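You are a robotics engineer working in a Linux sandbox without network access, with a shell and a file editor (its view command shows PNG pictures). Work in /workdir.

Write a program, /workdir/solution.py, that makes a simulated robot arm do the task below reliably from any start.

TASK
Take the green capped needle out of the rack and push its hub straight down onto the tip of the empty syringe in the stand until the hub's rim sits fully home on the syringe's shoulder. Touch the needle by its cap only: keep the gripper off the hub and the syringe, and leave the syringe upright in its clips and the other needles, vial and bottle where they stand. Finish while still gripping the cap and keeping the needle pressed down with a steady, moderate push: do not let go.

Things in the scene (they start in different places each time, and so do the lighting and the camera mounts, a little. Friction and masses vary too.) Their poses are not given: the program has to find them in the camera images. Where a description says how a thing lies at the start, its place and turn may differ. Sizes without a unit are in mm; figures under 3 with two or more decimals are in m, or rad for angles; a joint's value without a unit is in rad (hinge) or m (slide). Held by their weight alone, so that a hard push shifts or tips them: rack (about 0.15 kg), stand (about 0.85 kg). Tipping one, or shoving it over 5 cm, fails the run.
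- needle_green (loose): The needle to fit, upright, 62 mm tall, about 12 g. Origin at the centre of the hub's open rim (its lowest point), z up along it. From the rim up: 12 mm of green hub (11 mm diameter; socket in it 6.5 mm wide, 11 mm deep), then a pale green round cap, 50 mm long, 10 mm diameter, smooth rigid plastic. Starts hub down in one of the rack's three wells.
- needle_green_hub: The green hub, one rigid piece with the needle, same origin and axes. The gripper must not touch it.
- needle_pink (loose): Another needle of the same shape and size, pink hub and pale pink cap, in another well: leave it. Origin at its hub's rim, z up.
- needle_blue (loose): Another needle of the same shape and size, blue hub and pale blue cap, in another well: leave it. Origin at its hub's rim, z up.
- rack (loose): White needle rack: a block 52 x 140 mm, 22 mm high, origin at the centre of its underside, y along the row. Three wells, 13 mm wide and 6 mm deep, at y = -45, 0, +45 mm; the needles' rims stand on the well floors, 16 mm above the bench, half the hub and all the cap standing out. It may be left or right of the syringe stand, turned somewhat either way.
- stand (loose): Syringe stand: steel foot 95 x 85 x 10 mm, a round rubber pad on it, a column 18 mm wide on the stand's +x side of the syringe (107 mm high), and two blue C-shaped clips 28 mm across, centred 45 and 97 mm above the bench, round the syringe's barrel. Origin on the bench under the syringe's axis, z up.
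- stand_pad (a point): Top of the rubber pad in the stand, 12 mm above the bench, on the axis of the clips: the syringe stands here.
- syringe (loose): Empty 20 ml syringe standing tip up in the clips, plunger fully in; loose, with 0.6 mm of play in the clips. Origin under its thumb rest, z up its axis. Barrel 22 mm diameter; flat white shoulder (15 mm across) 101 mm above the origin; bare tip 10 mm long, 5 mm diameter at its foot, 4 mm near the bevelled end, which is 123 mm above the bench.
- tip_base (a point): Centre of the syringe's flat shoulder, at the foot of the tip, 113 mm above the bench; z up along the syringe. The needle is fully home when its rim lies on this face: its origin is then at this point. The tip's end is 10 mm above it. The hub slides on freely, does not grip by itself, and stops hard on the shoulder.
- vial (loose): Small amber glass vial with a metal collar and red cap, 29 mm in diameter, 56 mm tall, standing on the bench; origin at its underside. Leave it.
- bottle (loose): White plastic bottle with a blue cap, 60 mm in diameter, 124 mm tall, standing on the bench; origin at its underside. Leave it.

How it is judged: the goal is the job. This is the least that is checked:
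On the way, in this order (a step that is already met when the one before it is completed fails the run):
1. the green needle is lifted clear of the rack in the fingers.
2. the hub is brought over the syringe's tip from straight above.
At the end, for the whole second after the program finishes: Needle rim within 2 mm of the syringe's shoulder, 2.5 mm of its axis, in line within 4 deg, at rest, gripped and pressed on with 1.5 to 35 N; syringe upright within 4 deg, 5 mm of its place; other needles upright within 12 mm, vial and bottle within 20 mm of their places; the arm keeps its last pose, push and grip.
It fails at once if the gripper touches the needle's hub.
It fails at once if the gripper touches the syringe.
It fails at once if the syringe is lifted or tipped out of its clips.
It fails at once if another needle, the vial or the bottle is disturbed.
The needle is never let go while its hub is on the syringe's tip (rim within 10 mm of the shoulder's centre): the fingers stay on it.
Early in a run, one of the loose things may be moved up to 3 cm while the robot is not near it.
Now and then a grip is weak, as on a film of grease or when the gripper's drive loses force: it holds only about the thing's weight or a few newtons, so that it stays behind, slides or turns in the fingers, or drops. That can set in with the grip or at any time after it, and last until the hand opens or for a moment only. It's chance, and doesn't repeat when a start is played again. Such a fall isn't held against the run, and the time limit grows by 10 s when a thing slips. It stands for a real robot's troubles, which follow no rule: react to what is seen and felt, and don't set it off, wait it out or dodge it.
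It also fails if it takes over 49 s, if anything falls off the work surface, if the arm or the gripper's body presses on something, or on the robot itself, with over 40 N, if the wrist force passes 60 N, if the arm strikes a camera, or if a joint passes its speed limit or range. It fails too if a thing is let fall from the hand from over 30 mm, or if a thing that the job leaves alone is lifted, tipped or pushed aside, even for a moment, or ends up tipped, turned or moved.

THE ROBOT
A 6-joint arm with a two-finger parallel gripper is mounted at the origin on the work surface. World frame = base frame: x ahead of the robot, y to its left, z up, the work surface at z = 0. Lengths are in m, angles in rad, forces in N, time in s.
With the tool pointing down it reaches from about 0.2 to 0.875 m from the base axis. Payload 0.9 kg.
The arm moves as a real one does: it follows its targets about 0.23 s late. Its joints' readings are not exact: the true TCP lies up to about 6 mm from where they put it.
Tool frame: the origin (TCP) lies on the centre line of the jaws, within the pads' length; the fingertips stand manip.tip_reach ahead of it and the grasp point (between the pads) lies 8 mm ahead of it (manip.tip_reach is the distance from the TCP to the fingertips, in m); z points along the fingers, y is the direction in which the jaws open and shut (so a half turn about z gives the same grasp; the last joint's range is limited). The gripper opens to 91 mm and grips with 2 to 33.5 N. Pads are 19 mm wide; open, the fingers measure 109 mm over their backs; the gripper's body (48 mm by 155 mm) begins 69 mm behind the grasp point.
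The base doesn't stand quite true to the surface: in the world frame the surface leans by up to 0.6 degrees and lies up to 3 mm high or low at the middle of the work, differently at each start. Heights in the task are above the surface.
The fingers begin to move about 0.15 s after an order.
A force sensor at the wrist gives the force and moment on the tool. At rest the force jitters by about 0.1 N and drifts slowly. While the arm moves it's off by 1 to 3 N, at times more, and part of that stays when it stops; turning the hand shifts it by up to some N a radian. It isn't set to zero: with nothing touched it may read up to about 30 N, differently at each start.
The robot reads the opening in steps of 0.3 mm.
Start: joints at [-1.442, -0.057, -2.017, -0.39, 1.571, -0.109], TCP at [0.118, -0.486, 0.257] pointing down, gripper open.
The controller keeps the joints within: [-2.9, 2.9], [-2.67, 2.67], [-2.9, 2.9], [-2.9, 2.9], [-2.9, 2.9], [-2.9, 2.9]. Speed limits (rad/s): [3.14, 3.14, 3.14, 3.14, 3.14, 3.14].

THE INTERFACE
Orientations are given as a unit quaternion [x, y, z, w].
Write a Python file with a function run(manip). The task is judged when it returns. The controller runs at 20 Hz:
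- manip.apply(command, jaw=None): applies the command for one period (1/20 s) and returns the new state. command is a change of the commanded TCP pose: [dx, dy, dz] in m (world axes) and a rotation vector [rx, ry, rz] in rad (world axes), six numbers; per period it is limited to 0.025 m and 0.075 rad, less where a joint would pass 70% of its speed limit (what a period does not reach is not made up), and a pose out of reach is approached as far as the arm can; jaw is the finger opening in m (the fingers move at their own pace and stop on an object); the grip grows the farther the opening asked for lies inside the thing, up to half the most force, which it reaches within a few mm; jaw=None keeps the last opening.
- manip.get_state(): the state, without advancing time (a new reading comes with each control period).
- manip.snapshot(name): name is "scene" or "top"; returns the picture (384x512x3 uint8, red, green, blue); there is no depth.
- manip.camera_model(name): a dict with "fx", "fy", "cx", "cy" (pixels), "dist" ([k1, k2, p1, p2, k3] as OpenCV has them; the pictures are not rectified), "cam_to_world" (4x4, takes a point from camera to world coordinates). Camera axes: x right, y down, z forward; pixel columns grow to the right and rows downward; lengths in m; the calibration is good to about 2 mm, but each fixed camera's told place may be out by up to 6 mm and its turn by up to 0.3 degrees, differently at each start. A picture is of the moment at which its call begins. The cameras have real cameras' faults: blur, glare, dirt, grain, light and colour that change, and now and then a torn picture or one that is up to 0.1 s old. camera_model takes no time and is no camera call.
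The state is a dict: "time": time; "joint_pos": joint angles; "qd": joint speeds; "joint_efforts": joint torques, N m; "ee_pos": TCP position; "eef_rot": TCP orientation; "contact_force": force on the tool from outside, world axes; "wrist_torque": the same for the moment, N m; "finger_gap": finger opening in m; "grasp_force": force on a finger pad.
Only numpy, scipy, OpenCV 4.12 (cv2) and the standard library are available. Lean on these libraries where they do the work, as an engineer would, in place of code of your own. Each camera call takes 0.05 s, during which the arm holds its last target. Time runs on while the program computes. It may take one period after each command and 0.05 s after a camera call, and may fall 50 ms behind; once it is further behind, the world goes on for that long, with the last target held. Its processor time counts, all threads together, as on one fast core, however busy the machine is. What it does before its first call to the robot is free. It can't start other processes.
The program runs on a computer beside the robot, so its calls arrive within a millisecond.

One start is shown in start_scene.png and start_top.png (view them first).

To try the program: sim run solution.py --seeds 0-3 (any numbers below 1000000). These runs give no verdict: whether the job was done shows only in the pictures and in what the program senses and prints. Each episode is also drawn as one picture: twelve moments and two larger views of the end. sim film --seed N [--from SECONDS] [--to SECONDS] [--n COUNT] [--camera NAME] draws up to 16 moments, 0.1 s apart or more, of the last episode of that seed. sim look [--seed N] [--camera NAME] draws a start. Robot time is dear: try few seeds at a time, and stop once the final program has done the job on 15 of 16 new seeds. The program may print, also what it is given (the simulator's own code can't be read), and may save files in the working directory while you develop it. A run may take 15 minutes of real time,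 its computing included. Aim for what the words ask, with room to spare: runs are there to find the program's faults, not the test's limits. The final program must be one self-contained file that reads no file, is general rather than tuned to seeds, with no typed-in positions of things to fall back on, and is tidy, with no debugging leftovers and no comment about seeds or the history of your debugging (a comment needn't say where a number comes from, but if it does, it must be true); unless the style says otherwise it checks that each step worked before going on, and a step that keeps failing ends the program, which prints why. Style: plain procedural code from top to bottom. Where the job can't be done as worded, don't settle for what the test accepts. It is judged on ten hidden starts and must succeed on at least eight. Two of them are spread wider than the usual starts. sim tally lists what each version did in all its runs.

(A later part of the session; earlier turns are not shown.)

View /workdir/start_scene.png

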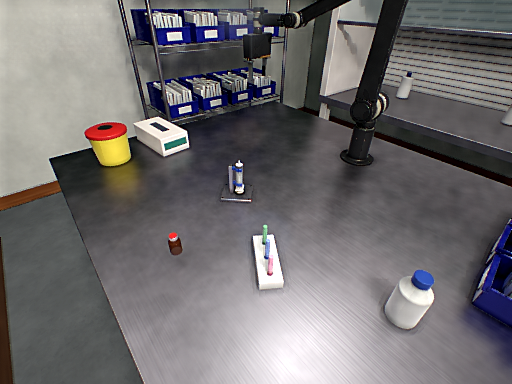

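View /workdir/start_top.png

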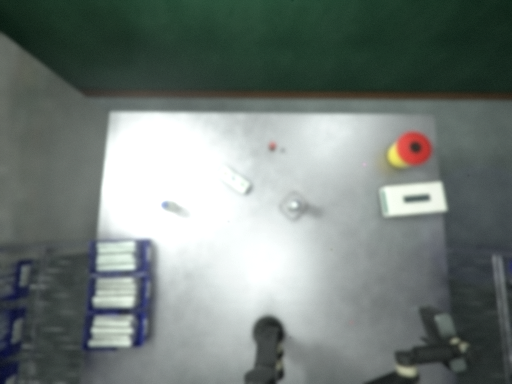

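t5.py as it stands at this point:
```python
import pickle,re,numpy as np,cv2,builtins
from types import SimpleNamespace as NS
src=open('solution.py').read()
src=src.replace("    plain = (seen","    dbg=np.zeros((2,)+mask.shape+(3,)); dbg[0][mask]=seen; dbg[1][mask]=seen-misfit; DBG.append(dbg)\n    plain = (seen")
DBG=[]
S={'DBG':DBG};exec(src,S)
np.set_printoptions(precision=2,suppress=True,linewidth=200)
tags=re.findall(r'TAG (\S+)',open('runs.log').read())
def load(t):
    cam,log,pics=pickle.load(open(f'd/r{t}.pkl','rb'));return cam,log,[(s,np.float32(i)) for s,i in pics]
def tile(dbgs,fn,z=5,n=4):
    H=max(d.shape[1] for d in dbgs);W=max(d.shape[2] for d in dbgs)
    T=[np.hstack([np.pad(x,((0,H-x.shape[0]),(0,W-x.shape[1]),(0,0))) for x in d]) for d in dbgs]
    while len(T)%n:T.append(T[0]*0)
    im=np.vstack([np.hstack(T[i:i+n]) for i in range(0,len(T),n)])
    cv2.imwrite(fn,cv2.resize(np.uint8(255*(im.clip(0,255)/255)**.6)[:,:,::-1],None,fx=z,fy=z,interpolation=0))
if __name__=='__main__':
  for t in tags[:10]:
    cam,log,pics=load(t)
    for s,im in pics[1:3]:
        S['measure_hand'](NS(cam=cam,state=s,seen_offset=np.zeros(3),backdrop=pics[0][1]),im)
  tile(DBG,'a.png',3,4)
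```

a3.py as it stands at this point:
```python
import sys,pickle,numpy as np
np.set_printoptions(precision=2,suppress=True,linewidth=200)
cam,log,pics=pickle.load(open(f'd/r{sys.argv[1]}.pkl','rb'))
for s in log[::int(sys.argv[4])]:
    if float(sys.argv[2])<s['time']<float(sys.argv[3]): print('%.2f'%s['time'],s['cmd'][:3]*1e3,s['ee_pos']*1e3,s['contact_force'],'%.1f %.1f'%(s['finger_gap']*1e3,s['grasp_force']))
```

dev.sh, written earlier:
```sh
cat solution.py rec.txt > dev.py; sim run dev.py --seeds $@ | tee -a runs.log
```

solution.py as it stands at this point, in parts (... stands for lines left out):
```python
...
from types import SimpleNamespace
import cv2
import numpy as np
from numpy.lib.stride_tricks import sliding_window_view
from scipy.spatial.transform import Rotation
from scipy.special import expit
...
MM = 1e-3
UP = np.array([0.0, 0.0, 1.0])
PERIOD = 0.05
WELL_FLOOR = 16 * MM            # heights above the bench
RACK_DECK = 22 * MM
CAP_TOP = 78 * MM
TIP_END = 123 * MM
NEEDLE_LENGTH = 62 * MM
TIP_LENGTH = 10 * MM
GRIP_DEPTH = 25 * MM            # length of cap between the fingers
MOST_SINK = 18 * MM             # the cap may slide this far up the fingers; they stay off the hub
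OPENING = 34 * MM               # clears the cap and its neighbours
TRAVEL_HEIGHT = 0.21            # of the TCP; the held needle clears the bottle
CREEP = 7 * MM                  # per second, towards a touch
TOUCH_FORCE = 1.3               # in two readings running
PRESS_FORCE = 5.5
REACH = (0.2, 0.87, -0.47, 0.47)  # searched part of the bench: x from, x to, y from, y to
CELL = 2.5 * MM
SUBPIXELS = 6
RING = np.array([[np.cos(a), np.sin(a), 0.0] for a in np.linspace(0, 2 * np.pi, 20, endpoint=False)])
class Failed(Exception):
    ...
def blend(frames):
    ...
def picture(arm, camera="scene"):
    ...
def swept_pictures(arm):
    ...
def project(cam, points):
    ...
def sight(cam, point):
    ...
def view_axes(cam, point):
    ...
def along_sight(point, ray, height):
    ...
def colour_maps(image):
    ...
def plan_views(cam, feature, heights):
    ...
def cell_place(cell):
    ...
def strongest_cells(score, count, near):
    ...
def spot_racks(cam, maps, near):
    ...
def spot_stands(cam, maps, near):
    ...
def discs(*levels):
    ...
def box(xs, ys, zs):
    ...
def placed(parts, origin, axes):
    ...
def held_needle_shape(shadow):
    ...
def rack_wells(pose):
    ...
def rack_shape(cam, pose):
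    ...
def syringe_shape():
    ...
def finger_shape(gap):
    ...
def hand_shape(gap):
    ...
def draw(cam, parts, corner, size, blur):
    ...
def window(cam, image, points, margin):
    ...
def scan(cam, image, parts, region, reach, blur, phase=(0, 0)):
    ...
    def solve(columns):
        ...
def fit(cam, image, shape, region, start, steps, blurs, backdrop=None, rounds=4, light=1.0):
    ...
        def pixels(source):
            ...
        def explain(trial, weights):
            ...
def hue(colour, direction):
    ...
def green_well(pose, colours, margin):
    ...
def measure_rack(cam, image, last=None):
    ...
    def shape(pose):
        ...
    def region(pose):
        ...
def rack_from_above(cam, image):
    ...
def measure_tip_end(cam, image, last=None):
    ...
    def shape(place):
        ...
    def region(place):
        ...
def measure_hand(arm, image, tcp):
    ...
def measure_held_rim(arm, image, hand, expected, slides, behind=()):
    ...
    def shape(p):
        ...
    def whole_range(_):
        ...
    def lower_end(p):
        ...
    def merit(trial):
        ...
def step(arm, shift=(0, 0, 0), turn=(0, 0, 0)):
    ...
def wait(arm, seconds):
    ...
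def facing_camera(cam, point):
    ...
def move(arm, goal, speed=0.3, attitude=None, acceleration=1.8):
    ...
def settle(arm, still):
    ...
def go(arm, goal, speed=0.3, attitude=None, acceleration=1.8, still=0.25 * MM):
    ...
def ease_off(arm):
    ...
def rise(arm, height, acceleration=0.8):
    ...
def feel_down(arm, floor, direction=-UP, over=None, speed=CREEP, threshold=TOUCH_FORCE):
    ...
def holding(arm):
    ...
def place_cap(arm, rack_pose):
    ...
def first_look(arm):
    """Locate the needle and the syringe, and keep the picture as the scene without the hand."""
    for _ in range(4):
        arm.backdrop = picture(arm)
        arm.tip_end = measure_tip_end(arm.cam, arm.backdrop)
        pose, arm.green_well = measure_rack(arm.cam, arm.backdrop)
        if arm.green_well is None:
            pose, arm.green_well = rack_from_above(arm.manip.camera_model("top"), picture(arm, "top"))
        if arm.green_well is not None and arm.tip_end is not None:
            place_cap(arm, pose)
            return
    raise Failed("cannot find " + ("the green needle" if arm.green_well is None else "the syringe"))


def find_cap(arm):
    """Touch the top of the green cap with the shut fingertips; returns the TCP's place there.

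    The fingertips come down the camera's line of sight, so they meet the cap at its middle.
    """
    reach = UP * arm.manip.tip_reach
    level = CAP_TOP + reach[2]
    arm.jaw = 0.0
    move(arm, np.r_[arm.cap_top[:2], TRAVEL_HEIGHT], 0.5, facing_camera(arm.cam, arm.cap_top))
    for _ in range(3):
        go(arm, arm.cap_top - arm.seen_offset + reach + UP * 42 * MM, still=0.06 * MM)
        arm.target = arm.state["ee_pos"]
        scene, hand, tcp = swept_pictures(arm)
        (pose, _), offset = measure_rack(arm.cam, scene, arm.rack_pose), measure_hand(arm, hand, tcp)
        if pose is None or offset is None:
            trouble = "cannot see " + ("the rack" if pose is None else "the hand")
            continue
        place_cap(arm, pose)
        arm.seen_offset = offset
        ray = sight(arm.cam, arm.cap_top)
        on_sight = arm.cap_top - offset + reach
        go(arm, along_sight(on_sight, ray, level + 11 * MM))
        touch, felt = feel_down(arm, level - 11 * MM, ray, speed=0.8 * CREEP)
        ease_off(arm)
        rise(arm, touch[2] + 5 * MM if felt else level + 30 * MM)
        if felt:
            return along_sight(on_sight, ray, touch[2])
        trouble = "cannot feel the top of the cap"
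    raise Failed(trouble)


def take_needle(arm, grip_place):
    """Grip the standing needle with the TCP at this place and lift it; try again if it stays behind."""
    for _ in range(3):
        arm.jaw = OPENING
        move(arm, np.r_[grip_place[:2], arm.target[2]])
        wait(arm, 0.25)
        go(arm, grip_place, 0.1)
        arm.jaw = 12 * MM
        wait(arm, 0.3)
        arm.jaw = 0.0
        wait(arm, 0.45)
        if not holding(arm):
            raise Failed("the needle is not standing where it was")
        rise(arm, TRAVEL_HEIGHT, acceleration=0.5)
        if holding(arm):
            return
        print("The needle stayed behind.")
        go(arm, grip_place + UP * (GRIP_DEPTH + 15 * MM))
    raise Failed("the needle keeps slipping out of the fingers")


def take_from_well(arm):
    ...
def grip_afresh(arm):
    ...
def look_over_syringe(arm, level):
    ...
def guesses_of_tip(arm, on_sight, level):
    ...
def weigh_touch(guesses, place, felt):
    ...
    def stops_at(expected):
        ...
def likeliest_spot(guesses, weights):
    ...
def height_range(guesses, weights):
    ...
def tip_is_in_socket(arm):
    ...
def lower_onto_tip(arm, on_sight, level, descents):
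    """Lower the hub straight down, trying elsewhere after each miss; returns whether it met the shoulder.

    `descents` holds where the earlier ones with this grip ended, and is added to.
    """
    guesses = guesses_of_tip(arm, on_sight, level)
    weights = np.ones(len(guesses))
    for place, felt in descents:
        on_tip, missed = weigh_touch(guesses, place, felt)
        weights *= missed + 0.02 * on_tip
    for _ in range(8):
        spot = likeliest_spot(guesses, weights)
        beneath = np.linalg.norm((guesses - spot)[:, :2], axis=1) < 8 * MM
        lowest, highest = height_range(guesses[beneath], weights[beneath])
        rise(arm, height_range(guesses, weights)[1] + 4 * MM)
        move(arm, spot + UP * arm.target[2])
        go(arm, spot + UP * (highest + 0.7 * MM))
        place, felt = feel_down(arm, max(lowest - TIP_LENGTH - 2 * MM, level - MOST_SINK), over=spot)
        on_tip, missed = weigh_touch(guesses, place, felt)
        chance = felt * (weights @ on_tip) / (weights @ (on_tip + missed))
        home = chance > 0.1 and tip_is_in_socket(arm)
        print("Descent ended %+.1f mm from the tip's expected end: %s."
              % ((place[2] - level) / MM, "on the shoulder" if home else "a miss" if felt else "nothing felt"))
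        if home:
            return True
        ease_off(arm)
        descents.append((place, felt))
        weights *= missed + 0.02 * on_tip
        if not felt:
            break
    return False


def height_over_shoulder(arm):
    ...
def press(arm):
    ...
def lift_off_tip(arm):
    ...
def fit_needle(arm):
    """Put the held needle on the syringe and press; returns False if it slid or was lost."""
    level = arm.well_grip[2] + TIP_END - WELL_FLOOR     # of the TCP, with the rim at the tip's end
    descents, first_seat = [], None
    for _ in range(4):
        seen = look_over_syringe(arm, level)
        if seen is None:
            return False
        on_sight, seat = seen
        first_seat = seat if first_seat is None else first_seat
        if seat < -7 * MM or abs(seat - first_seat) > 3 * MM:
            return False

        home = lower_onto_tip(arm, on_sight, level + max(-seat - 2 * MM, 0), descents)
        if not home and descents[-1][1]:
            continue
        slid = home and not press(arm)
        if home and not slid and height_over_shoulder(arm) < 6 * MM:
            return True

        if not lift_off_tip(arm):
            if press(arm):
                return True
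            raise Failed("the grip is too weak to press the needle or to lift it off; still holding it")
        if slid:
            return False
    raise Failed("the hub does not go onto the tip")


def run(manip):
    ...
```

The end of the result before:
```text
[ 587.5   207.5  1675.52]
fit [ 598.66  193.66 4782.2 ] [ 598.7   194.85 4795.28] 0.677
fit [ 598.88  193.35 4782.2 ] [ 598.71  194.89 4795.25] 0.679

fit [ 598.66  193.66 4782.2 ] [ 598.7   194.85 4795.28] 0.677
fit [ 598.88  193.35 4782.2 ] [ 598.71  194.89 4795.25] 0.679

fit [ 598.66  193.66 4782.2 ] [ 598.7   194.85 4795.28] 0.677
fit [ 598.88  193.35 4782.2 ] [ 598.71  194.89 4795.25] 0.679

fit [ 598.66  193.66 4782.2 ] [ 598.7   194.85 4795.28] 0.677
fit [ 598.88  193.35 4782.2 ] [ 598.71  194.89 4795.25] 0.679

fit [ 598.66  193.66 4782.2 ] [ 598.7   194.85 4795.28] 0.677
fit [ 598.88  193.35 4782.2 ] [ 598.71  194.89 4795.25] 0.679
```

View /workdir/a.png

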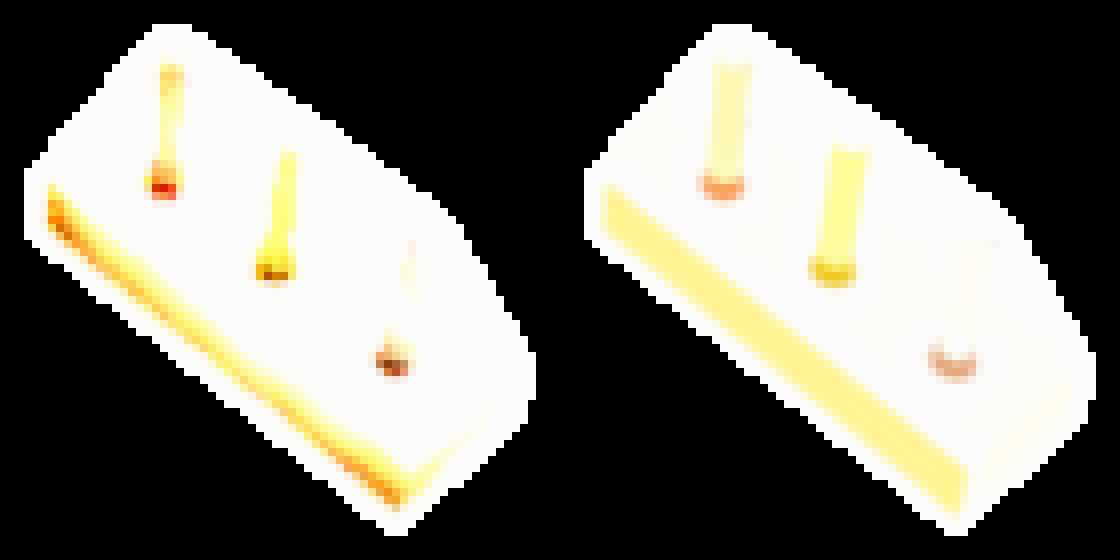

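```bash
cd /workdir; awk 'length>120' solution.py; sh dev.sh 203
```

```text
seed 203: ran (11.32 s, 1.42 s of it while the program computed)
  peaks (forces smoothed over 0.04 s; joint_speed as a share of its limit): {'wrist_N': 0.93, 'joint_speed': 0.3}
    Stopped: cannot see the rack
    TAG 93019_141
1 run
```

```bash
cd /workdir; cat > t29.py <<'E'
from t5 import *
import sys
cam,log,pics=load(sys.argv[1])
b=S['rack_from_above'](pickle.load(open('q/g93019','rb'))['top'][0],pics[1][1]);print(b)
f=S['fit']
def fit(*a,**k):
    r=f(*a,**k); print('fit',np.array(a[4])*1e3,r[0]*1e3,'%.3f'%r[2]); return r
S['fit']=fit
o=[]
for s,im in pics[2:]:
    st=np.float32(s['still']);S['measure_rack'](cam,st,b[0])
    print(S['measure_hand'](NS(cam=cam,state=s,seen_offset=np.zeros(3),backdrop=pics[0][1]),im,s['ee_pos']))
    o.append(cv2.resize(np.uint8(((st[150:300,255:345]-120)*1.88).clip(0,255))[...,::-1],None,fx=5,fy=5,interpolation=0))
cv2.imwrite('a.png',np.hstack(o))
E
python3 t29.py 93019_141
```

View /workdir/a.png

```text
(array([0.59, 0.21, 1.68]), array([0., 0., 0.]))
fit [ 600.77  195.77 4712.39] [ 599.23  194.22 4778.34] 0.456
fit [ 601.22  196.22 4712.39] [ 599.28  194.47 4779.3 ] 0.455
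fit [0. 0.] [-8.95  5.25] -0.721
None
fit [ 600.77  195.77 4712.39] [ 599.06  193.91 4781.84] 0.396
fit [ 601.22  196.22 4712.39] [ 599.1   193.98 4782.86] 0.400
fit [0. 0.] [-8.95  3.5 ] -0.685
None
fit [ 600.77  195.77 4712.39] [ 599.05  194.09 4782.66] 0.439
fit [ 601.22  196.22 4712.39] [ 599.22  194.22 4779.21] 0.435
fit [0. 0.] [-8.84  2.99] -0.674
None
```

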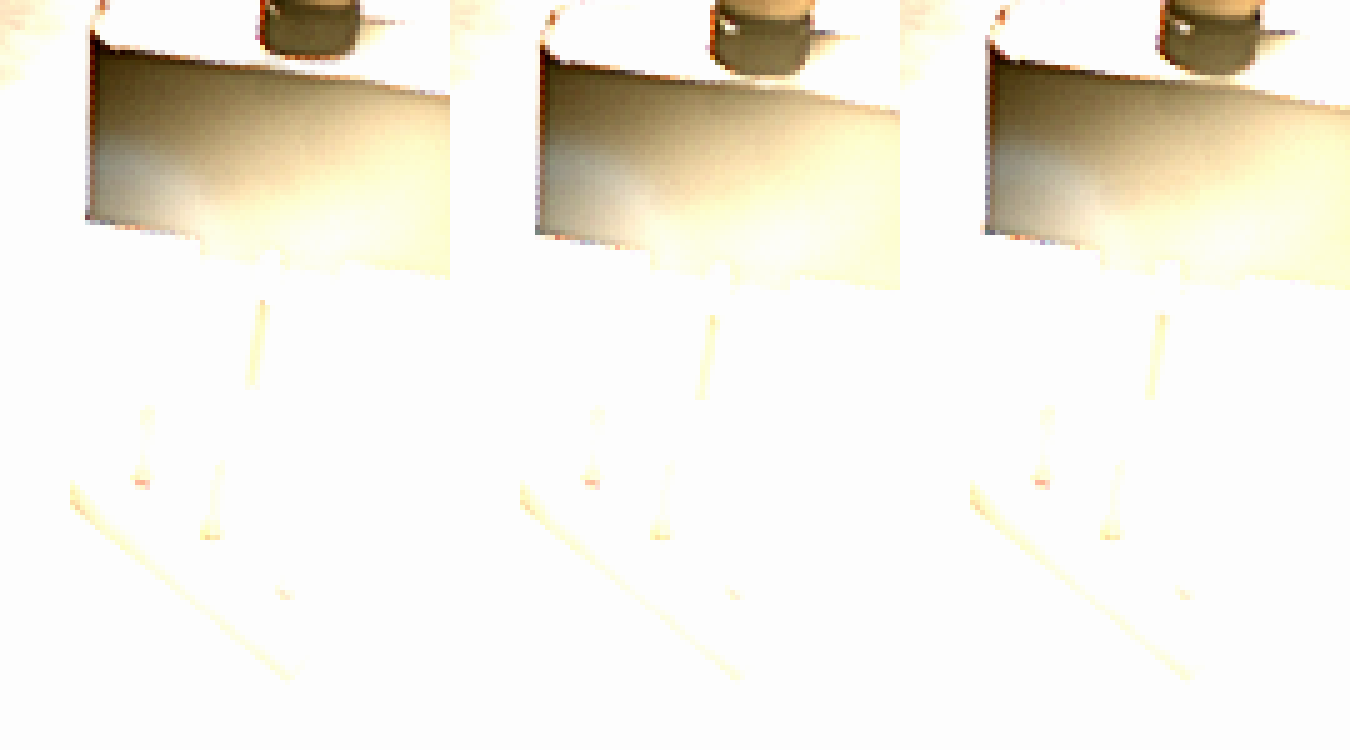

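```bash
cd /workdir; python3 - <<'E'
s=open('solution.py').read()
s=s.replace('''    The fingertips come down the camera's line of sight, so they meet the cap at its middle.
    """
    reach = UP * arm.manip.tip_reach
    level = CAP_TOP + reach[2]
''','''    The fingertips come down the camera's line of sight, so they meet the cap at its middle.
    After a poor look the hand hovers higher, which takes it out of the glare off the bench.
    """
    reach = UP * arm.manip.tip_reach
    level, clearance = CAP_TOP + reach[2], 42 * MM
''')
s=s.replace('''    for _ in range(3):
        go(arm, arm.cap_top - arm.seen_offset + reach + UP * 42 * MM, still=0.06 * MM)''','''    for _ in range(4):
        go(arm, arm.cap_top - arm.seen_offset + reach + UP * clearance, still=0.06 * MM)''')
s=s.replace('''if pose is None else "the hand")
            continue''','''if pose is None else "the hand")
            clearance += 70 * MM
            continue''')
open('solution.py','w').write(s)
E
sh dev.sh 203
```

```text
seed 203: stopped at 59.00 s: out of time (59.0 s, 2.67 s of it while the program computed)
  peaks (forces smoothed over 0.04 s; joint_speed as a share of its limit): {'wrist_N': 5.78, 'joint_speed': 0.32}
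    Descent ended -2.1 mm from the tip's expected end: a miss.
    Descent ended -2.2 mm from the tip's expected end: a miss.
    Descent ended -2.2 mm from the tip's expected end: a miss.
    Descent ended -2.3 mm from the tip's expected end: a miss.
    Descent ended -2.2 mm from the tip's expected end: a miss.
    Descent ended -2.2 mm from the tip's expected end: a miss.
    Descent ended -2.2 mm from the tip's expected end: a miss.
    Descent ended -2.1 mm from the tip's expected end: a miss.
    The needle slid in the fingers: gripping it afresh.
    Descent ended +1.8 mm from the tip's expected end: a miss.
    Descent ended +1.7 mm from the tip's expected end: a miss.
1 run
```

```bash
cd /workdir; ls -t d/r*.pkl pics/* | head -4; sim film --seed 203 --from 8 --to 58 --n 16; ls -t pics/* | head -1 | xargs -I{} cp {} a.png
```

View /workdir/a.png

```text
pics/film_88_203.png
pics/film_87_203.png
d/r93019_141.pkl
pics/film_86_203.png
picture: /workdir/pics/part_2_203.png
```

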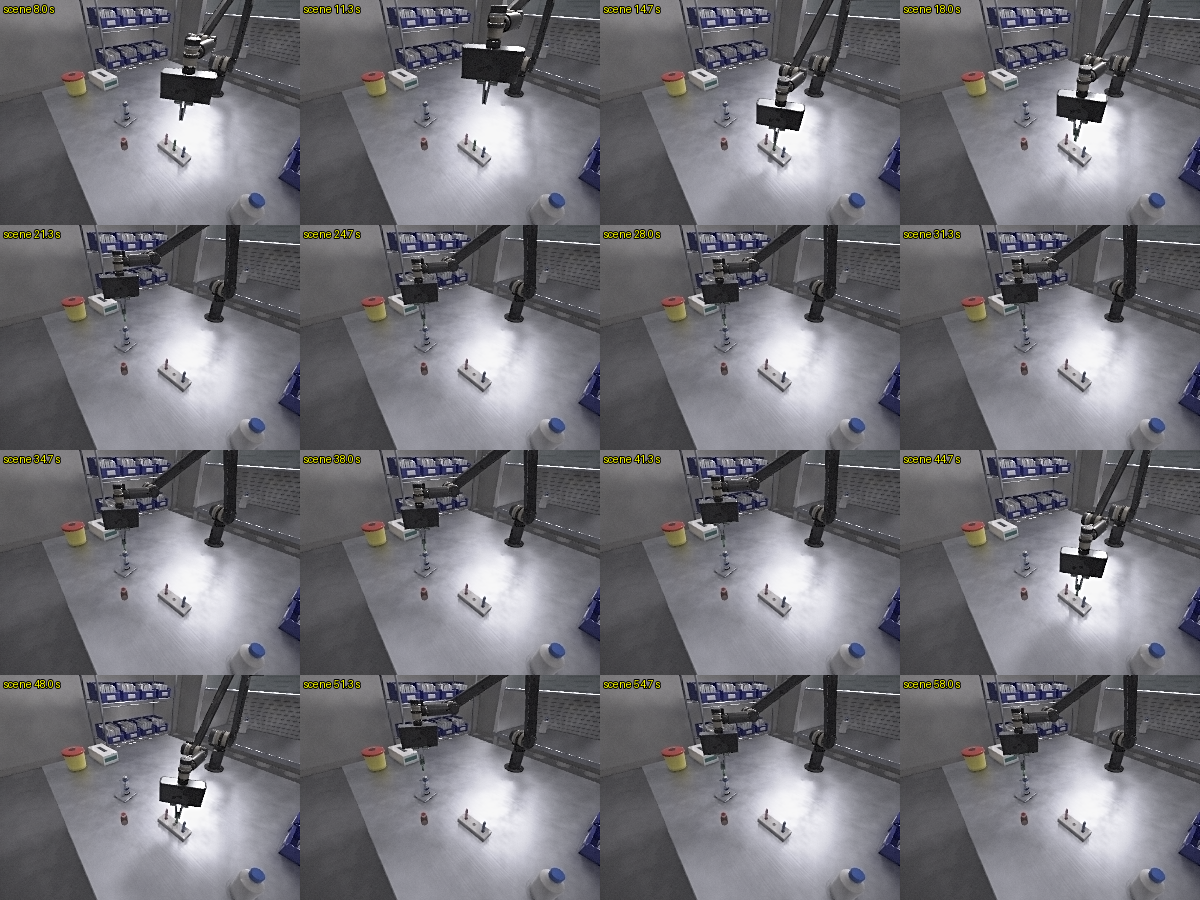

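```bash
cd /workdir; python3 - <<'E'
s=open('rec.txt').read()
s=s.replace("            if WEAK and not","            if manip.get_state()['time'] > 47: raise Failed('dev time cap')\n            if WEAK and not")
open('rec.txt','w').write(s)
E
sh dev.sh 203
```

```text
seed 203: ran (36.52 s, 2.32 s of it while the program computed)
  peaks (forces smoothed over 0.04 s; joint_speed as a share of its limit): {'wrist_N': 9.07, 'joint_speed': 0.32}
    Descent ended +1.7 mm from the tip's expected end: a miss.
    Descent ended +1.7 mm from the tip's expected end: a miss.
    Descent ended -8.1 mm from the tip's expected end: on the shoulder.
    The needle is home: 7.1 N down, 1.1 N sideways.
    TAG 93019_615
1 run
```

```bash
cd /workdir; cat > t30.py <<'E'
from t5 import *
import sys
from scipy.spatial.transform import Rotation
cam,log,pics=load(sys.argv[1])
print([round(s['time'],1) for s,_ in pics])
s,im=[p for p in pics if p[0]['finger_gap']>.006 and p[0]['finger_gap']<.02][0]
arm=NS(cam=cam,state=s,seen_offset=np.zeros(3),backdrop=pics[0][1],attitude=Rotation.from_quat(s['eef_rot']))
off=S['measure_hand'](arm,im,s['ee_pos']);h=s['ee_pos']+off;print(off*1e3)
f=S['fit']
def fit(*a,**k):
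    r=f(*a,**k); print(r[0]*[1e3,1e3,1],'%.3f'%r[2],r[1]['hub'],r[1]['cap']); return r
S['fit']=fit
rim=S['measure_held_rim'](arm,im,h,h-[0,0,.056],range(-20,19,2))
u,v=S['project'](cam,h).astype(int)
c=cv2.resize(np.uint8(im[v-50:v+50,u-45:u+45])[...,::-1],None,fx=9,fy=9,interpolation=0)
cv2.imwrite('a.png',c)
E
python3 t30.py 93019_615; python3 a3.py 93019_615 20 32 4
```

View /workdir/a.png

```text
[0.2, 0.8, 5.7, 8.4, 11.2, 21.6, 35.2]
[ 5.91 -3.47  0.72]
[  0.  -20.    0.4] 0.628 [244.25 223.93 199.47] [242.28 264.39 208.12]
[  0.  -18.    0.4] 0.642 [248.14 228.58 203.91] [235.28 259.42 202.54]
[  0.  -16.    0.4] 0.644 [250.88 233.72 207.71] [228.29 254.02 196.74]
[  0.  -14.    0.4] 0.654 [251.28 235.48 209.1 ] [221.09 248.78 190.87]
[  0.  -12.    0.4] 0.649 [246.36 233.77 205.85] [215.37 244.67 186.39]
[  0.  -10.    0.4] 0.648 [236.51 228.39 198.23] [211.73 241.8  183.75]
[ 0.  -8.   0.4] 0.660 [219.94 217.06 184.48] [211.38 242.1  184.03]
[ 0.  -6.   0.4] 0.688 [201.25 204.82 168.96] [211.7  242.09 184.75]
[ 0.  -4.   0.4] 0.744 [184.71 194.27 155.4 ] [212.38 242.06 185.53]
[ 0.  -2.   0.4] 0.814 [169.66 184.42 143.05] [212.59 241.62 185.84]
[0.  0.  0.4] 0.853 [161.39 180.8  137.25] [210.87 239.01 184.26]
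[0.  2.  0.4] 0.843 [159.37 181.83 137.03] [208.12 235.61 181.69]
[0.  4.  0.4] 0.798 [160.87 185.34 139.84] [204.19 230.97 177.96]
[0.  6.  0.4] 0.721 [168.78 193.42 148.01] [198.51 224.7  172.62]
[0.  8.  0.4] 0.652 [175.32 199.64 154.83] [193.45 218.96 167.66]
[ 0.  10.   0.4] 0.600 [180.18 204.17 159.86] [187.57 212.59 162.01]
[ 0.  12.   0.4] 0.553 [186.03 208.48 165.17] [180.85 205.49 155.67]
[ 0.  14.   0.4] 0.523 [186.61 208.58 165.61] [174.06 198.61 149.5 ]
[ 0.  16.   0.4] 0.496 [186.24 207.5  164.57] [166.96 191.45 143.28]
[ 0.  18.   0.4] 0.467 [185.29 205.41 162.45] [160.14 184.65 137.77]
[-0.8   0.44  0.2 ] 0.842 [154.69 175.89 132.51] [188.2  212.86 163.39]
20.01 [ -0.84 -10.75   0.  ] [639.03 -25.03 215.7 ] [-1.5  10.05  1.51] 9.6 16.7
20.21 [-0.43 -3.46  0.  ] [637.21 -75.56 215.68] [-0.55  7.09  3.27] 9.6 16.7
20.41 [0. 0. 0.] [ 634.61 -102.67  215.63] [0.06 9.73 3.33] 9.6 16.7
20.61 [0. 0. 0.] [ 633.96 -108.35  214.54] [-0.12 10.11  3.19] 9.6 16.7
20.81 [0. 0. 0.] [ 633.92 -109.    213.92] [0.15 9.87 3.11] 9.6 16.7
21.11 [-0.34  0.18 -0.45] [ 633.61 -109.02  213.13] [0.09 9.78 3.02] 9.6 16.7
21.51 [-0.34  0.18 -0.45] [ 631.63 -108.5   209.8 ] [-0.26  9.94  2.92] 9.6 16.7
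22.01 [ 1.3  -0.53  0.  ] [ 631.43 -108.41  209.81] [-0.4   9.88  3.12] 9.6 16.7
22.21 [-0.    0.   -4.98] [ 636.92 -109.95  208.59] [ 0.56 10.38  3.33] 9.6 16.7
22.41 [0. 0. 0.] [ 639.47 -110.98  197.41] [0.36 9.28 3.66] 9.6 16.7
22.61 [0. 0. 0.] [ 639.29 -111.18  190.58] [ 0.25 10.02  2.77] 9.6 16.7
22.81 [0. 0. 0.] [ 639.26 -111.27  189.45] [-0.03  9.79  3.31] 9.6 16.7
23.01 [-0.01 -0.   -0.35] [ 639.19 -111.28  189.16] [-0.04 10.04  3.01] 9.6 16.7
23.21 [-0.01 -0.   -0.35] [ 639.13 -111.27  188.34] [-0.17  9.86  3.  ] 9.6 16.7
23.41 [ 0.   -0.   -0.35] [ 639.07 -111.27  187.  ] [-0.14  9.94  3.16] 9.6 16.7
23.61 [ 0.   -0.   -0.35] [ 639.07 -111.28  185.62] [-0.2   9.92  3.03] 9.6 16.7
23.81 [-0.04  0.01 -0.35] [ 639.59 -111.42  185.26] [0.02 9.88 5.12] 9.6 16.7
24.01 [ 0.   -0.    1.48] [ 639.52 -111.4   185.03] [-0.42 10.11  6.99] 9.6 16.7
24.21 [0. 0. 0.] [ 637.77 -110.95  185.57] [-0.29  9.88  3.33] 9.6 16.7
24.41 [0. 0. 0.] [ 638.29 -111.08  188.28] [-0.27  9.75  2.87] 9.6 16.7
24.61 [ 0.   -0.   -0.86] [ 638.98 -111.17  189.89] [-0.35  9.65  3.09] 9.6 16.7
24.81 [0. 0. 0.] [ 640.07 -109.56  190.53] [-0.13  9.67  2.91] 9.6 16.7
25.01 [0. 0. 0.] [ 640.93 -108.87  189.28] [-0.04  9.85  2.8 ] 9.6 16.7
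25.21 [0. 0. 0.] [ 640.89 -108.55  188.19] [0.52 9.94 3.07] 9.6 16.7
25.41 [-0.03  0.   -0.35] [ 640.61 -108.4   187.42] [0.04 9.98 3.14] 9.6 16.7
25.61 [-0.   -0.01 -0.35] [ 640.41 -108.34  186.27] [0.23 9.7  3.12] 9.6 16.7
25.81 [-0.   -0.01 -0.35] [ 640.59 -108.39  185.39] [-0.15  9.76  4.02] 9.6 16.7
26.01 [0.   0.   0.62] [ 641.02 -108.5   185.15] [-0.47  9.8   5.95] 9.6 16.7
26.21 [0. 0. 0.] [ 639.88 -108.2   185.14] [-0.13  9.66  5.33] 9.6 16.7
26.41 [0. 0. 0.] [ 639.01 -107.98  186.35] [0.21 9.78 2.62] 9.6 16.7
26.61 [-2.07  0.78  0.  ] [ 639.77 -108.17  188.91] [ 0.36 10.3   2.86] 9.6 16.7
26.81 [ 0.    0.   -0.86] [ 638.3  -107.78  190.88] [-0.47  9.73  3.02] 9.6 16.7
27.01 [0. 0. 0.] [ 636.41 -107.1   188.2 ] [0.13 9.97 2.99] 9.6 16.7
27.21 [0. 0. 0.] [ 636.06 -106.87  187.49] [0.17 9.85 3.14] 9.6 16.7
27.41 [-0.01 -0.   -0.35] [ 636.   -106.8   187.32] [ 0.18 10.01  3.18] 9.6 16.7
27.61 [-0.01 -0.   -0.35] [ 635.99 -106.78  187.  ] [0.11 9.75 3.24] 9.6 16.7
27.81 [ 0.   -0.01 -0.35] [ 635.9  -106.76  185.15] [0.52 9.94 2.8 ] 9.6 16.7
28.01 [ 0.01 -0.01 -0.35] [ 635.88 -106.76  183.35] [0.04 9.71 3.32] 9.6 16.7
28.21 [ 0.   -0.01 -0.35] [ 635.9  -106.76  181.83] [-0.32 10.2   3.11] 9.6 16.7
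28.41 [ 0.   -0.01 -0.35] [ 635.92 -106.77  180.4 ] [-0.39 10.02  3.06] 9.6 16.7
28.61 [-0.   -0.01 -0.35] [ 635.93 -106.77  179.  ] [0.16 9.95 2.87] 9.6 16.7
28.81 [-0.   -0.01 -0.35] [ 635.93 -106.77  177.6 ] [0.06 9.87 3.05] 9.6 16.7
29.01 [-0.   -0.01 -0.35] [ 635.93 -106.77  176.2 ] [0.17 9.82 3.26] 9.6 16.7
29.21 [-0.03  0.   -0.35] [ 636.31 -106.9   175.5 ] [-0.36  9.85  5.16] 9.6 16.7
29.41 [0.33 0.03 0.6 ] [ 636.66 -106.99  175.46] [-0.08  9.85  6.55] 9.6 16.7
29.61 [0. 0. 0.] [ 636.01 -106.83  175.44] [0.34 9.76 5.91] 9.6 16.7
29.81 [0. 0. 0.] [ 635.67 -106.73  175.55] [0.51 9.9  4.5 ] 9.6 16.7
30.01 [-0.22  0.11  0.  ] [ 635.56 -106.7   175.74] [0.16 9.64 3.04] 9.6 16.7
30.21 [-0.22  0.11  0.  ] [ 635.63 -106.71  177.13] [ 0.2  10.35  2.49] 9.6 16.7
30.41 [-0.22  0.11  0.  ] [ 635.53 -106.68  178.38] [-0.07 10.03  2.88] 9.6 16.7
30.61 [-0.22  0.11  0.  ] [ 634.47 -106.49  178.2 ] [0.49 9.26 2.88] 9.6 16.7
30.81 [-0.22  0.11  0.  ] [ 633.57 -106.11  178.21] [0.68 9.32 3.62] 9.6 16.8
31.01 [-0.22  0.11  0.  ] [ 632.62 -105.25  178.1 ] [1.26 9.34 3.67] 9.6 16.8
31.21 [ 0.22 -0.11 -0.  ] [ 633.04 -104.92  177.67] [0.57 9.46 3.04] 9.6 16.7
31.41 [ 0.22 -0.11 -0.  ] [ 636.07 -105.56  177.47] [-0.67  9.94  3.02] 9.6 16.7
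31.61 [ 0.22 -0.11 -0.  ] [ 637.41 -106.3   177.14] [-1.68 10.67  3.91] 9.6 16.8
31.81 [0. 0. 0.] [ 637.88 -106.56  177.17] [-1.3  10.45  3.65] 9.6 16.8
```

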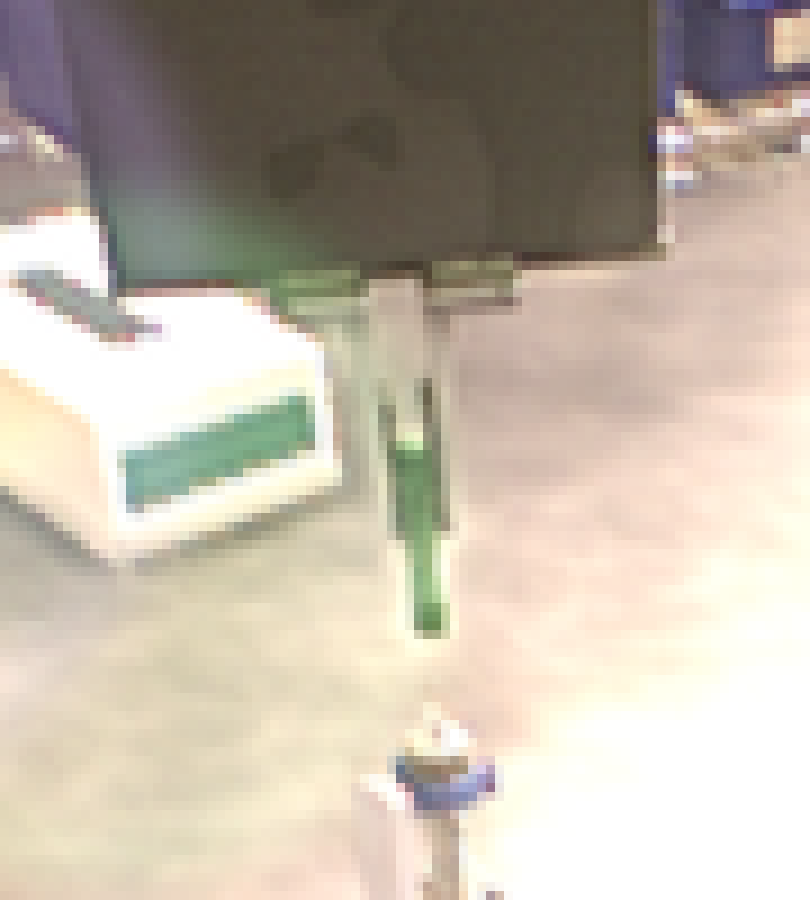

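```bash
cd /workdir; python3 - <<'E'
s=open('solution.py').read()
s=s.replace('''    """Lower the hub straight down, trying elsewhere after each miss; returns whether it met the shoulder.
''','''    """Lower the hub straight down, trying elsewhere after a miss; returns whether it is on the tip.
''')
s=s.replace('''    for _ in range(8):
        spot =''','''    for _ in range(3):
        spot =''')
s=s.replace('''    descents, first_seat = [], None
    for _ in range(4):''','''    descents, first_seat = [], None
    for _ in range(5):''')
open('solution.py','w').write(s)
E
cp solution.py v14.py; sim run solution.py --seeds 206-213 | tee -a final.log
```

```text
seed 206: ran (34.06 s, 1.06 s of it while the program computed)
  peaks (forces smoothed over 0.04 s; joint_speed as a share of its limit): {'wrist_N': 6.24, 'joint_speed': 0.29}
  printed:
    Descent ended -0.7 mm from the tip's expected end: a miss.
    Descent ended -0.9 mm from the tip's expected end: a miss.
    Descent ended -0.6 mm from the tip's expected end: a miss.
    Descent ended -10.2 mm from the tip's expected end: on the shoulder.
    The needle is home: 6.3 N down, 1.4 N sideways.
seed 207: ran (24.89 s, 0.84 s of it while the program computed)
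  peaks (forces smoothed over 0.04 s; joint_speed as a share of its limit): {'wrist_N': 7.13, 'joint_speed': 0.32}
  printed:
    Descent ended -10.1 mm from the tip's expected end: on the shoulder.
    The needle is home: 6.8 N down, 1.8 N sideways.
seed 208: ran (24.06 s, 0.81 s of it while the program computed)
  peaks (forces smoothed over 0.04 s; joint_speed as a share of its limit): {'wrist_N': 6.52, 'joint_speed': 0.29}
  printed:
    Descent ended -11.3 mm from the tip's expected end: on the shoulder.
    The needle is home: 6.6 N down, 1.4 N sideways.
seed 209: ran (25.2 s, 0.6 s of it while the program computed)
  peaks (forces smoothed over 0.04 s; joint_speed as a share of its limit): {'wrist_N': 7.1, 'joint_speed': 0.31}
  printed:
    Descent ended -10.4 mm from the tip's expected end: on the shoulder.
    The needle is home: 7.0 N down, 1.9 N sideways.
seed 210: ran (26.5 s, 0.65 s of it while the program computed)
  peaks (forces smoothed over 0.04 s; joint_speed as a share of its limit): {'wrist_N': 8.91, 'joint_speed': 0.37}
  printed:
    Descent ended -11.6 mm from the tip's expected end: on the shoulder.
    The needle is home: 5.9 N down, 1.1 N sideways.
seed 211: ran (27.41 s, 0.76 s of it while the program computed)
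  peaks (forces smoothed over 0.04 s; joint_speed as a share of its limit): {'wrist_N': 6.77, 'joint_speed': 0.33}
  printed:
    Descent ended -2.0 mm from the tip's expected end: a miss.
    Descent ended -11.4 mm from the tip's expected end: on the shoulder.
    The needle is home: 6.4 N down, 2.0 N sideways.
seed 212: ran (25.17 s, 0.52 s of it while the program computed)
  peaks (forces smoothed over 0.04 s; joint_speed as a share of its limit): {'wrist_N': 6.99, 'joint_speed': 0.33}
  printed:
    Descent ended -9.5 mm from the tip's expected end: on the shoulder.
    The needle is home: 6.9 N down, 1.4 N sideways.
seed 213: ran (25.52 s, 0.62 s of it while the program computed)
  peaks (forces smoothed over 0.04 s; joint_speed as a share of its limit): {'wrist_N': 7.04, 'joint_speed': 0.26}
  printed:
    Descent ended -8.7 mm from the tip's expected end: on the shoulder.
    The needle is home: 6.9 N down, 1.3 N sideways.
seed 206 drawn, picture: /workdir/pics/film_97_206.png
seed 207 drawn, picture: /workdir/pics/film_97_207.png
seed 208 drawn, picture: /workdir/pics/film_97_208.png
seed 209 drawn, picture: /workdir/pics/film_97_209.png
seed 210 drawn, picture: /workdir/pics/film_97_210.png
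seed 211 drawn, picture: /workdir/pics/film_97_211.png
seed 212 drawn, picture: /workdir/pics/film_97_212.png
seed 213 drawn, picture: /workdir/pics/film_97_213.png
8 run
```

```bash
cd /workdir; sim run solution.py --seeds 214-221 | tee -a final.log; cat > sheet.py <<'E'
import sys,glob,cv2,numpy as np,os
o=[]
for s in range(int(sys.argv[1]),int(sys.argv[2])+1):
    f=max(glob.glob(f'pics/film_*_{s}.png'),key=os.path.getmtime);c=cv2.imread(f)[675+40:675+380,600+90:600+510].copy()
    cv2.putText(c,str(s),(4,22),0,.8,(0,255,255),2);o.append(c)
cv2.imwrite(sys.argv[3],np.vstack([np.hstack(o[i:i+4]) for i in range(0,len(o),4)]))
E
python3 sheet.py 206 213 a.png; python3 sheet.py 214 221 b.png
```

View /workdir/a.png

View /workdir/b.png

```text
seed 214: ran (26.8 s, 0.8 s of it while the program computed)
  peaks (forces smoothed over 0.04 s; joint_speed as a share of its limit): {'wrist_N': 7.11, 'joint_speed': 0.32}
  printed:
    Descent ended -2.4 mm from the tip's expected end: a miss.
    Descent ended -12.2 mm from the tip's expected end: on the shoulder.
    The needle is home: 7.2 N down, 1.9 N sideways.
seed 215: ran (27.01 s, 0.81 s of it while the program computed)
  peaks (forces smoothed over 0.04 s; joint_speed as a share of its limit): {'wrist_N': 6.87, 'joint_speed': 0.3}
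  printed:
    Descent ended +1.3 mm from the tip's expected end: a miss.
    Descent ended -8.4 mm from the tip's expected end: on the shoulder.
    The needle is home: 6.9 N down, 1.2 N sideways.
seed 216: ran (45.75 s, 1.15 s of it while the program computed)
  peaks (forces smoothed over 0.04 s; joint_speed as a share of its limit): {'wrist_N': 13.97, 'joint_speed': 0.28}
  printed:
    Descent ended -2.7 mm from the tip's expected end: a miss.
    Descent ended +5.6 mm from the tip's expected end: a miss.
    Descent ended -3.2 mm from the tip's expected end: a miss.
    The needle slid in the fingers: gripping it afresh.
    Descent ended -8.6 mm from the tip's expected end: on the shoulder.
    The needle is home: 7.3 N down, 1.1 N sideways.
seed 217: ran (26.12 s, 0.87 s of it while the program computed)
  peaks (forces smoothed over 0.04 s; joint_speed as a share of its limit): {'wrist_N': 8.84, 'joint_speed': 0.37}
  printed:
    Descent ended -8.5 mm from the tip's expected end: on the shoulder.
    The needle is home: 7.5 N down, 1.2 N sideways.
seed 218: ran (27.26 s, 0.66 s of it while the program computed)
  peaks (forces smoothed over 0.04 s; joint_speed as a share of its limit): {'wrist_N': 7.1, 'joint_speed': 0.29}
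  printed:
    Descent ended +1.2 mm from the tip's expected end: a miss.
    Descent ended -8.3 mm from the tip's expected end: on the shoulder.
    The needle is home: 7.3 N down, 1.3 N sideways.
seed 219: ran (27.6 s, 0.65 s of it while the program computed)
  peaks (forces smoothed over 0.04 s; joint_speed as a share of its limit): {'wrist_N': 7.56, 'joint_speed': 0.25}
  printed:
    Descent ended +1.1 mm from the tip's expected end: a miss.
    Descent ended -8.3 mm from the tip's expected end: on the shoulder.
    The needle is home: 7.2 N down, 2.1 N sideways.
seed 220: ran (28.29 s, 0.59 s of it while the program computed)
  peaks (forces smoothed over 0.04 s; joint_speed as a share of its limit): {'wrist_N': 6.54, 'joint_speed': 0.26}
  printed:
    Descent ended +3.7 mm from the tip's expected end: a miss.
    Descent ended -5.9 mm from the tip's expected end: on the shoulder.
    The needle is home: 6.5 N down, 1.5 N sideways.
seed 221: ran (28.89 s, 0.79 s of it while the program computed)
  peaks (forces smoothed over 0.04 s; joint_speed as a share of its limit): {'wrist_N': 8.65, 'joint_speed': 0.29}
  printed:
    Descent ended +1.3 mm from the tip's expected end: a miss.
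    Descent ended -8.5 mm from the tip's expected end: on the shoulder.
    The needle is home: 7.2 N down, 1.0 N sideways.
seed 214 drawn, picture: /workdir/pics/film_105_214.png
seed 215 drawn, picture: /workdir/pics/film_105_215.png
seed 216 drawn, picture: /workdir/pics/film_105_216.png
seed 217 drawn, picture: /workdir/pics/film_105_217.png
seed 218 drawn, picture: /workdir/pics/film_105_218.png
seed 219 drawn, picture: /workdir/pics/film_105_219.png
seed 220 drawn, picture: /workdir/pics/film_105_220.png
seed 221 drawn, picture: /workdir/pics/film_105_221.png
8 run
```

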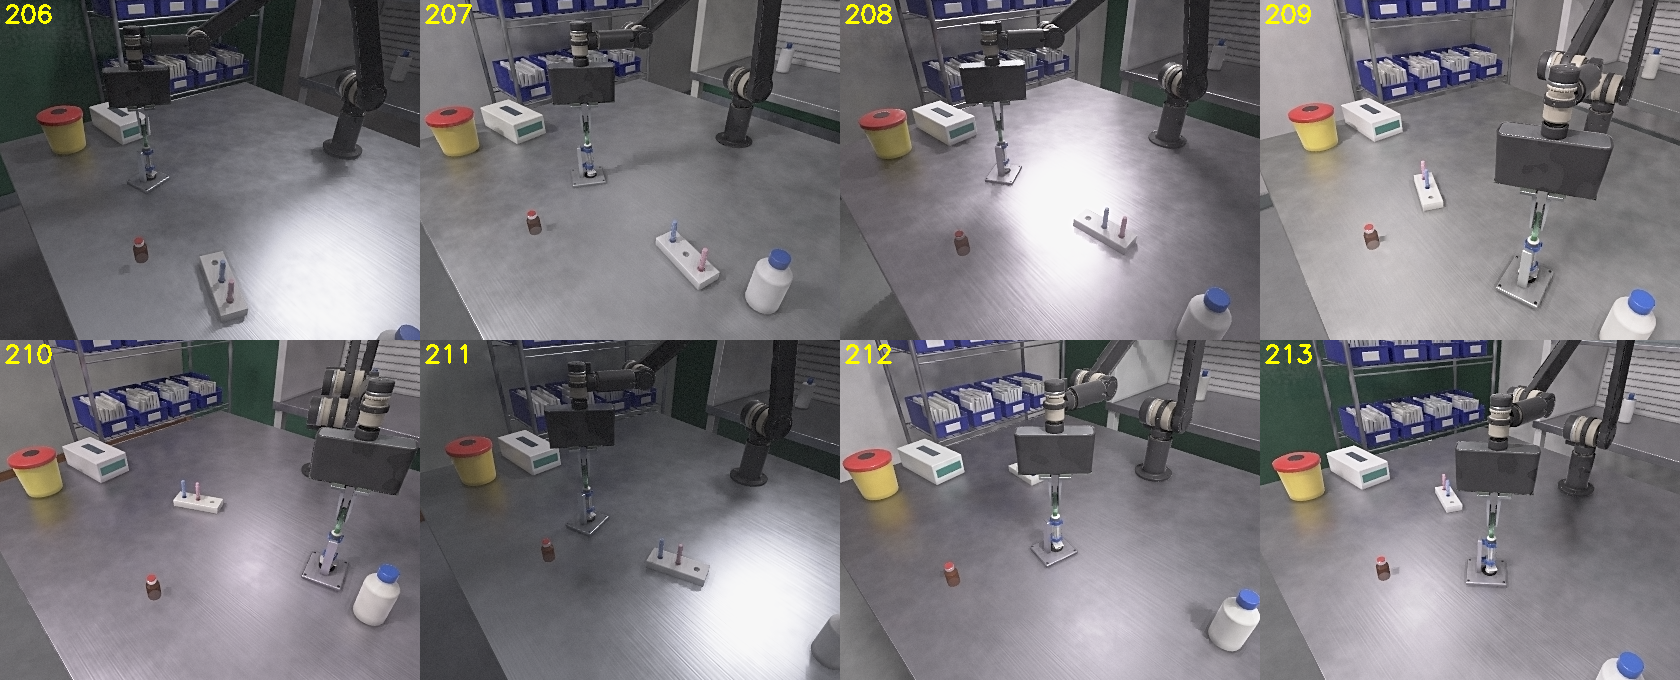

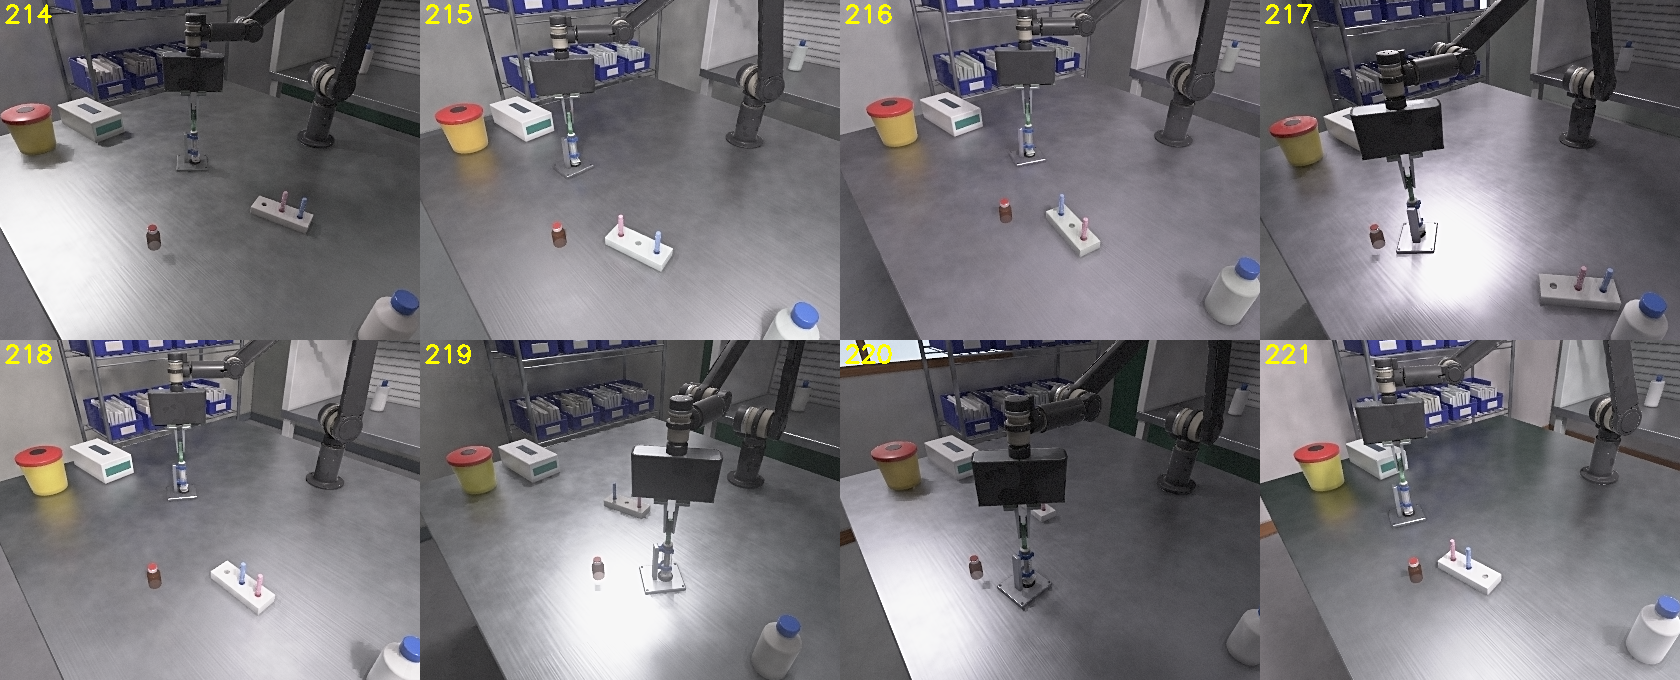

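```bash
cd /workdir; sim tally | tail -25; cmp solution.py v14.py && echo same; awk 'length>120' solution.py; grep -n -i 'seed\|debug\|DBG\|open(' solution.py; python3 - <<'E'
import re
s=open('solution.py').read()
for n in re.findall(r'^def (\w+)|^([A-Z_]+) =',s,re.M):
    n=n[0] or n[1]
    if len(re.findall(r'\b'+n+r'\b',s))<2: print('unused',n)
E
sim film --seed 216 --from 15 --to 45 --n 16; ls -t pics/* | head -1 | xargs -I{} cp {} a.png
```

View /workdir/a.png

```text
versions 1-11: 41 runs
version 12, probe2.py: 1 runs, on seeds 101; peak wrist force 0 N, highest fall 0 mm, largest shift of a thing to be left alone 0 mm
version 13, dev.py: 1 runs, on seeds 104; peak wrist force 0 N, highest fall 0 mm, largest shift of a thing to be left alone 0 mm
version 14, probe2.py: 32 runs, on seeds 20-51; peak wrist force 0 N, highest fall 0 mm, largest shift of a thing to be left alone 0 mm
version 15, dev.py: 1 runs, on seeds 104; peak wrist force 8 N, highest fall 0 mm, largest shift of a thing to be left alone 1 mm
version 16, dev.py: 1 runs, on seeds 101; peak wrist force 8 N, highest fall 0 mm, largest shift of a thing to be left alone 2 mm
version 17, dev.py: 2 runs, on seeds 101,203; peak wrist force 7 N, highest fall 0 mm, largest shift of a thing to be left alone 2 mm
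version 18, solution.py: 6 runs, on seeds 200-205; peak wrist force 9 N, highest fall 0 mm, largest shift of a thing to be left alone 1 mm
version 19, probe2.py: 1 runs, on seeds 203; peak wrist force 0 N, highest fall 0 mm, largest shift of a thing to be left alone 0 mm
version 20, dev.py: 1 runs, on seeds 203; peak wrist force 1 N, highest fall 0 mm, largest shift of a thing to be left alone 0 mm
version 21, dev.py: 1 runs, on seeds 203; peak wrist force 6 N, highest fall 0 mm, largest shift of a thing to be left alone 1 mm
version 22, dev.py: 1 runs, on seeds 203; peak wrist force 9 N, highest fall 0 mm, largest shift of a thing to be left alone 1 mm
version 23, solution.py as it stands: 16 runs, on seeds 206-221; peak wrist force 14 N, highest fall 0 mm, largest shift of a thing to be left alone 2 mm
same
unused run
picture: /workdir/pics/part_3_216.png
```

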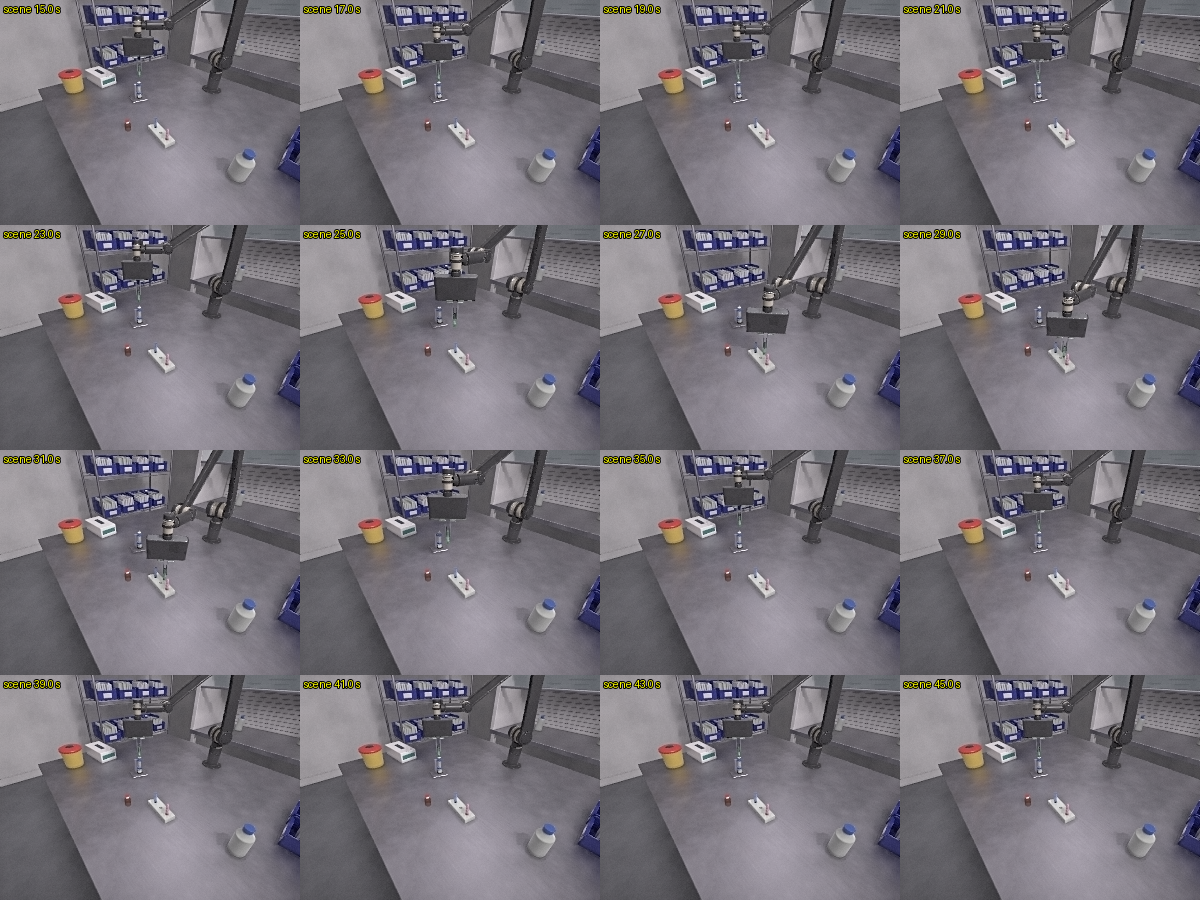

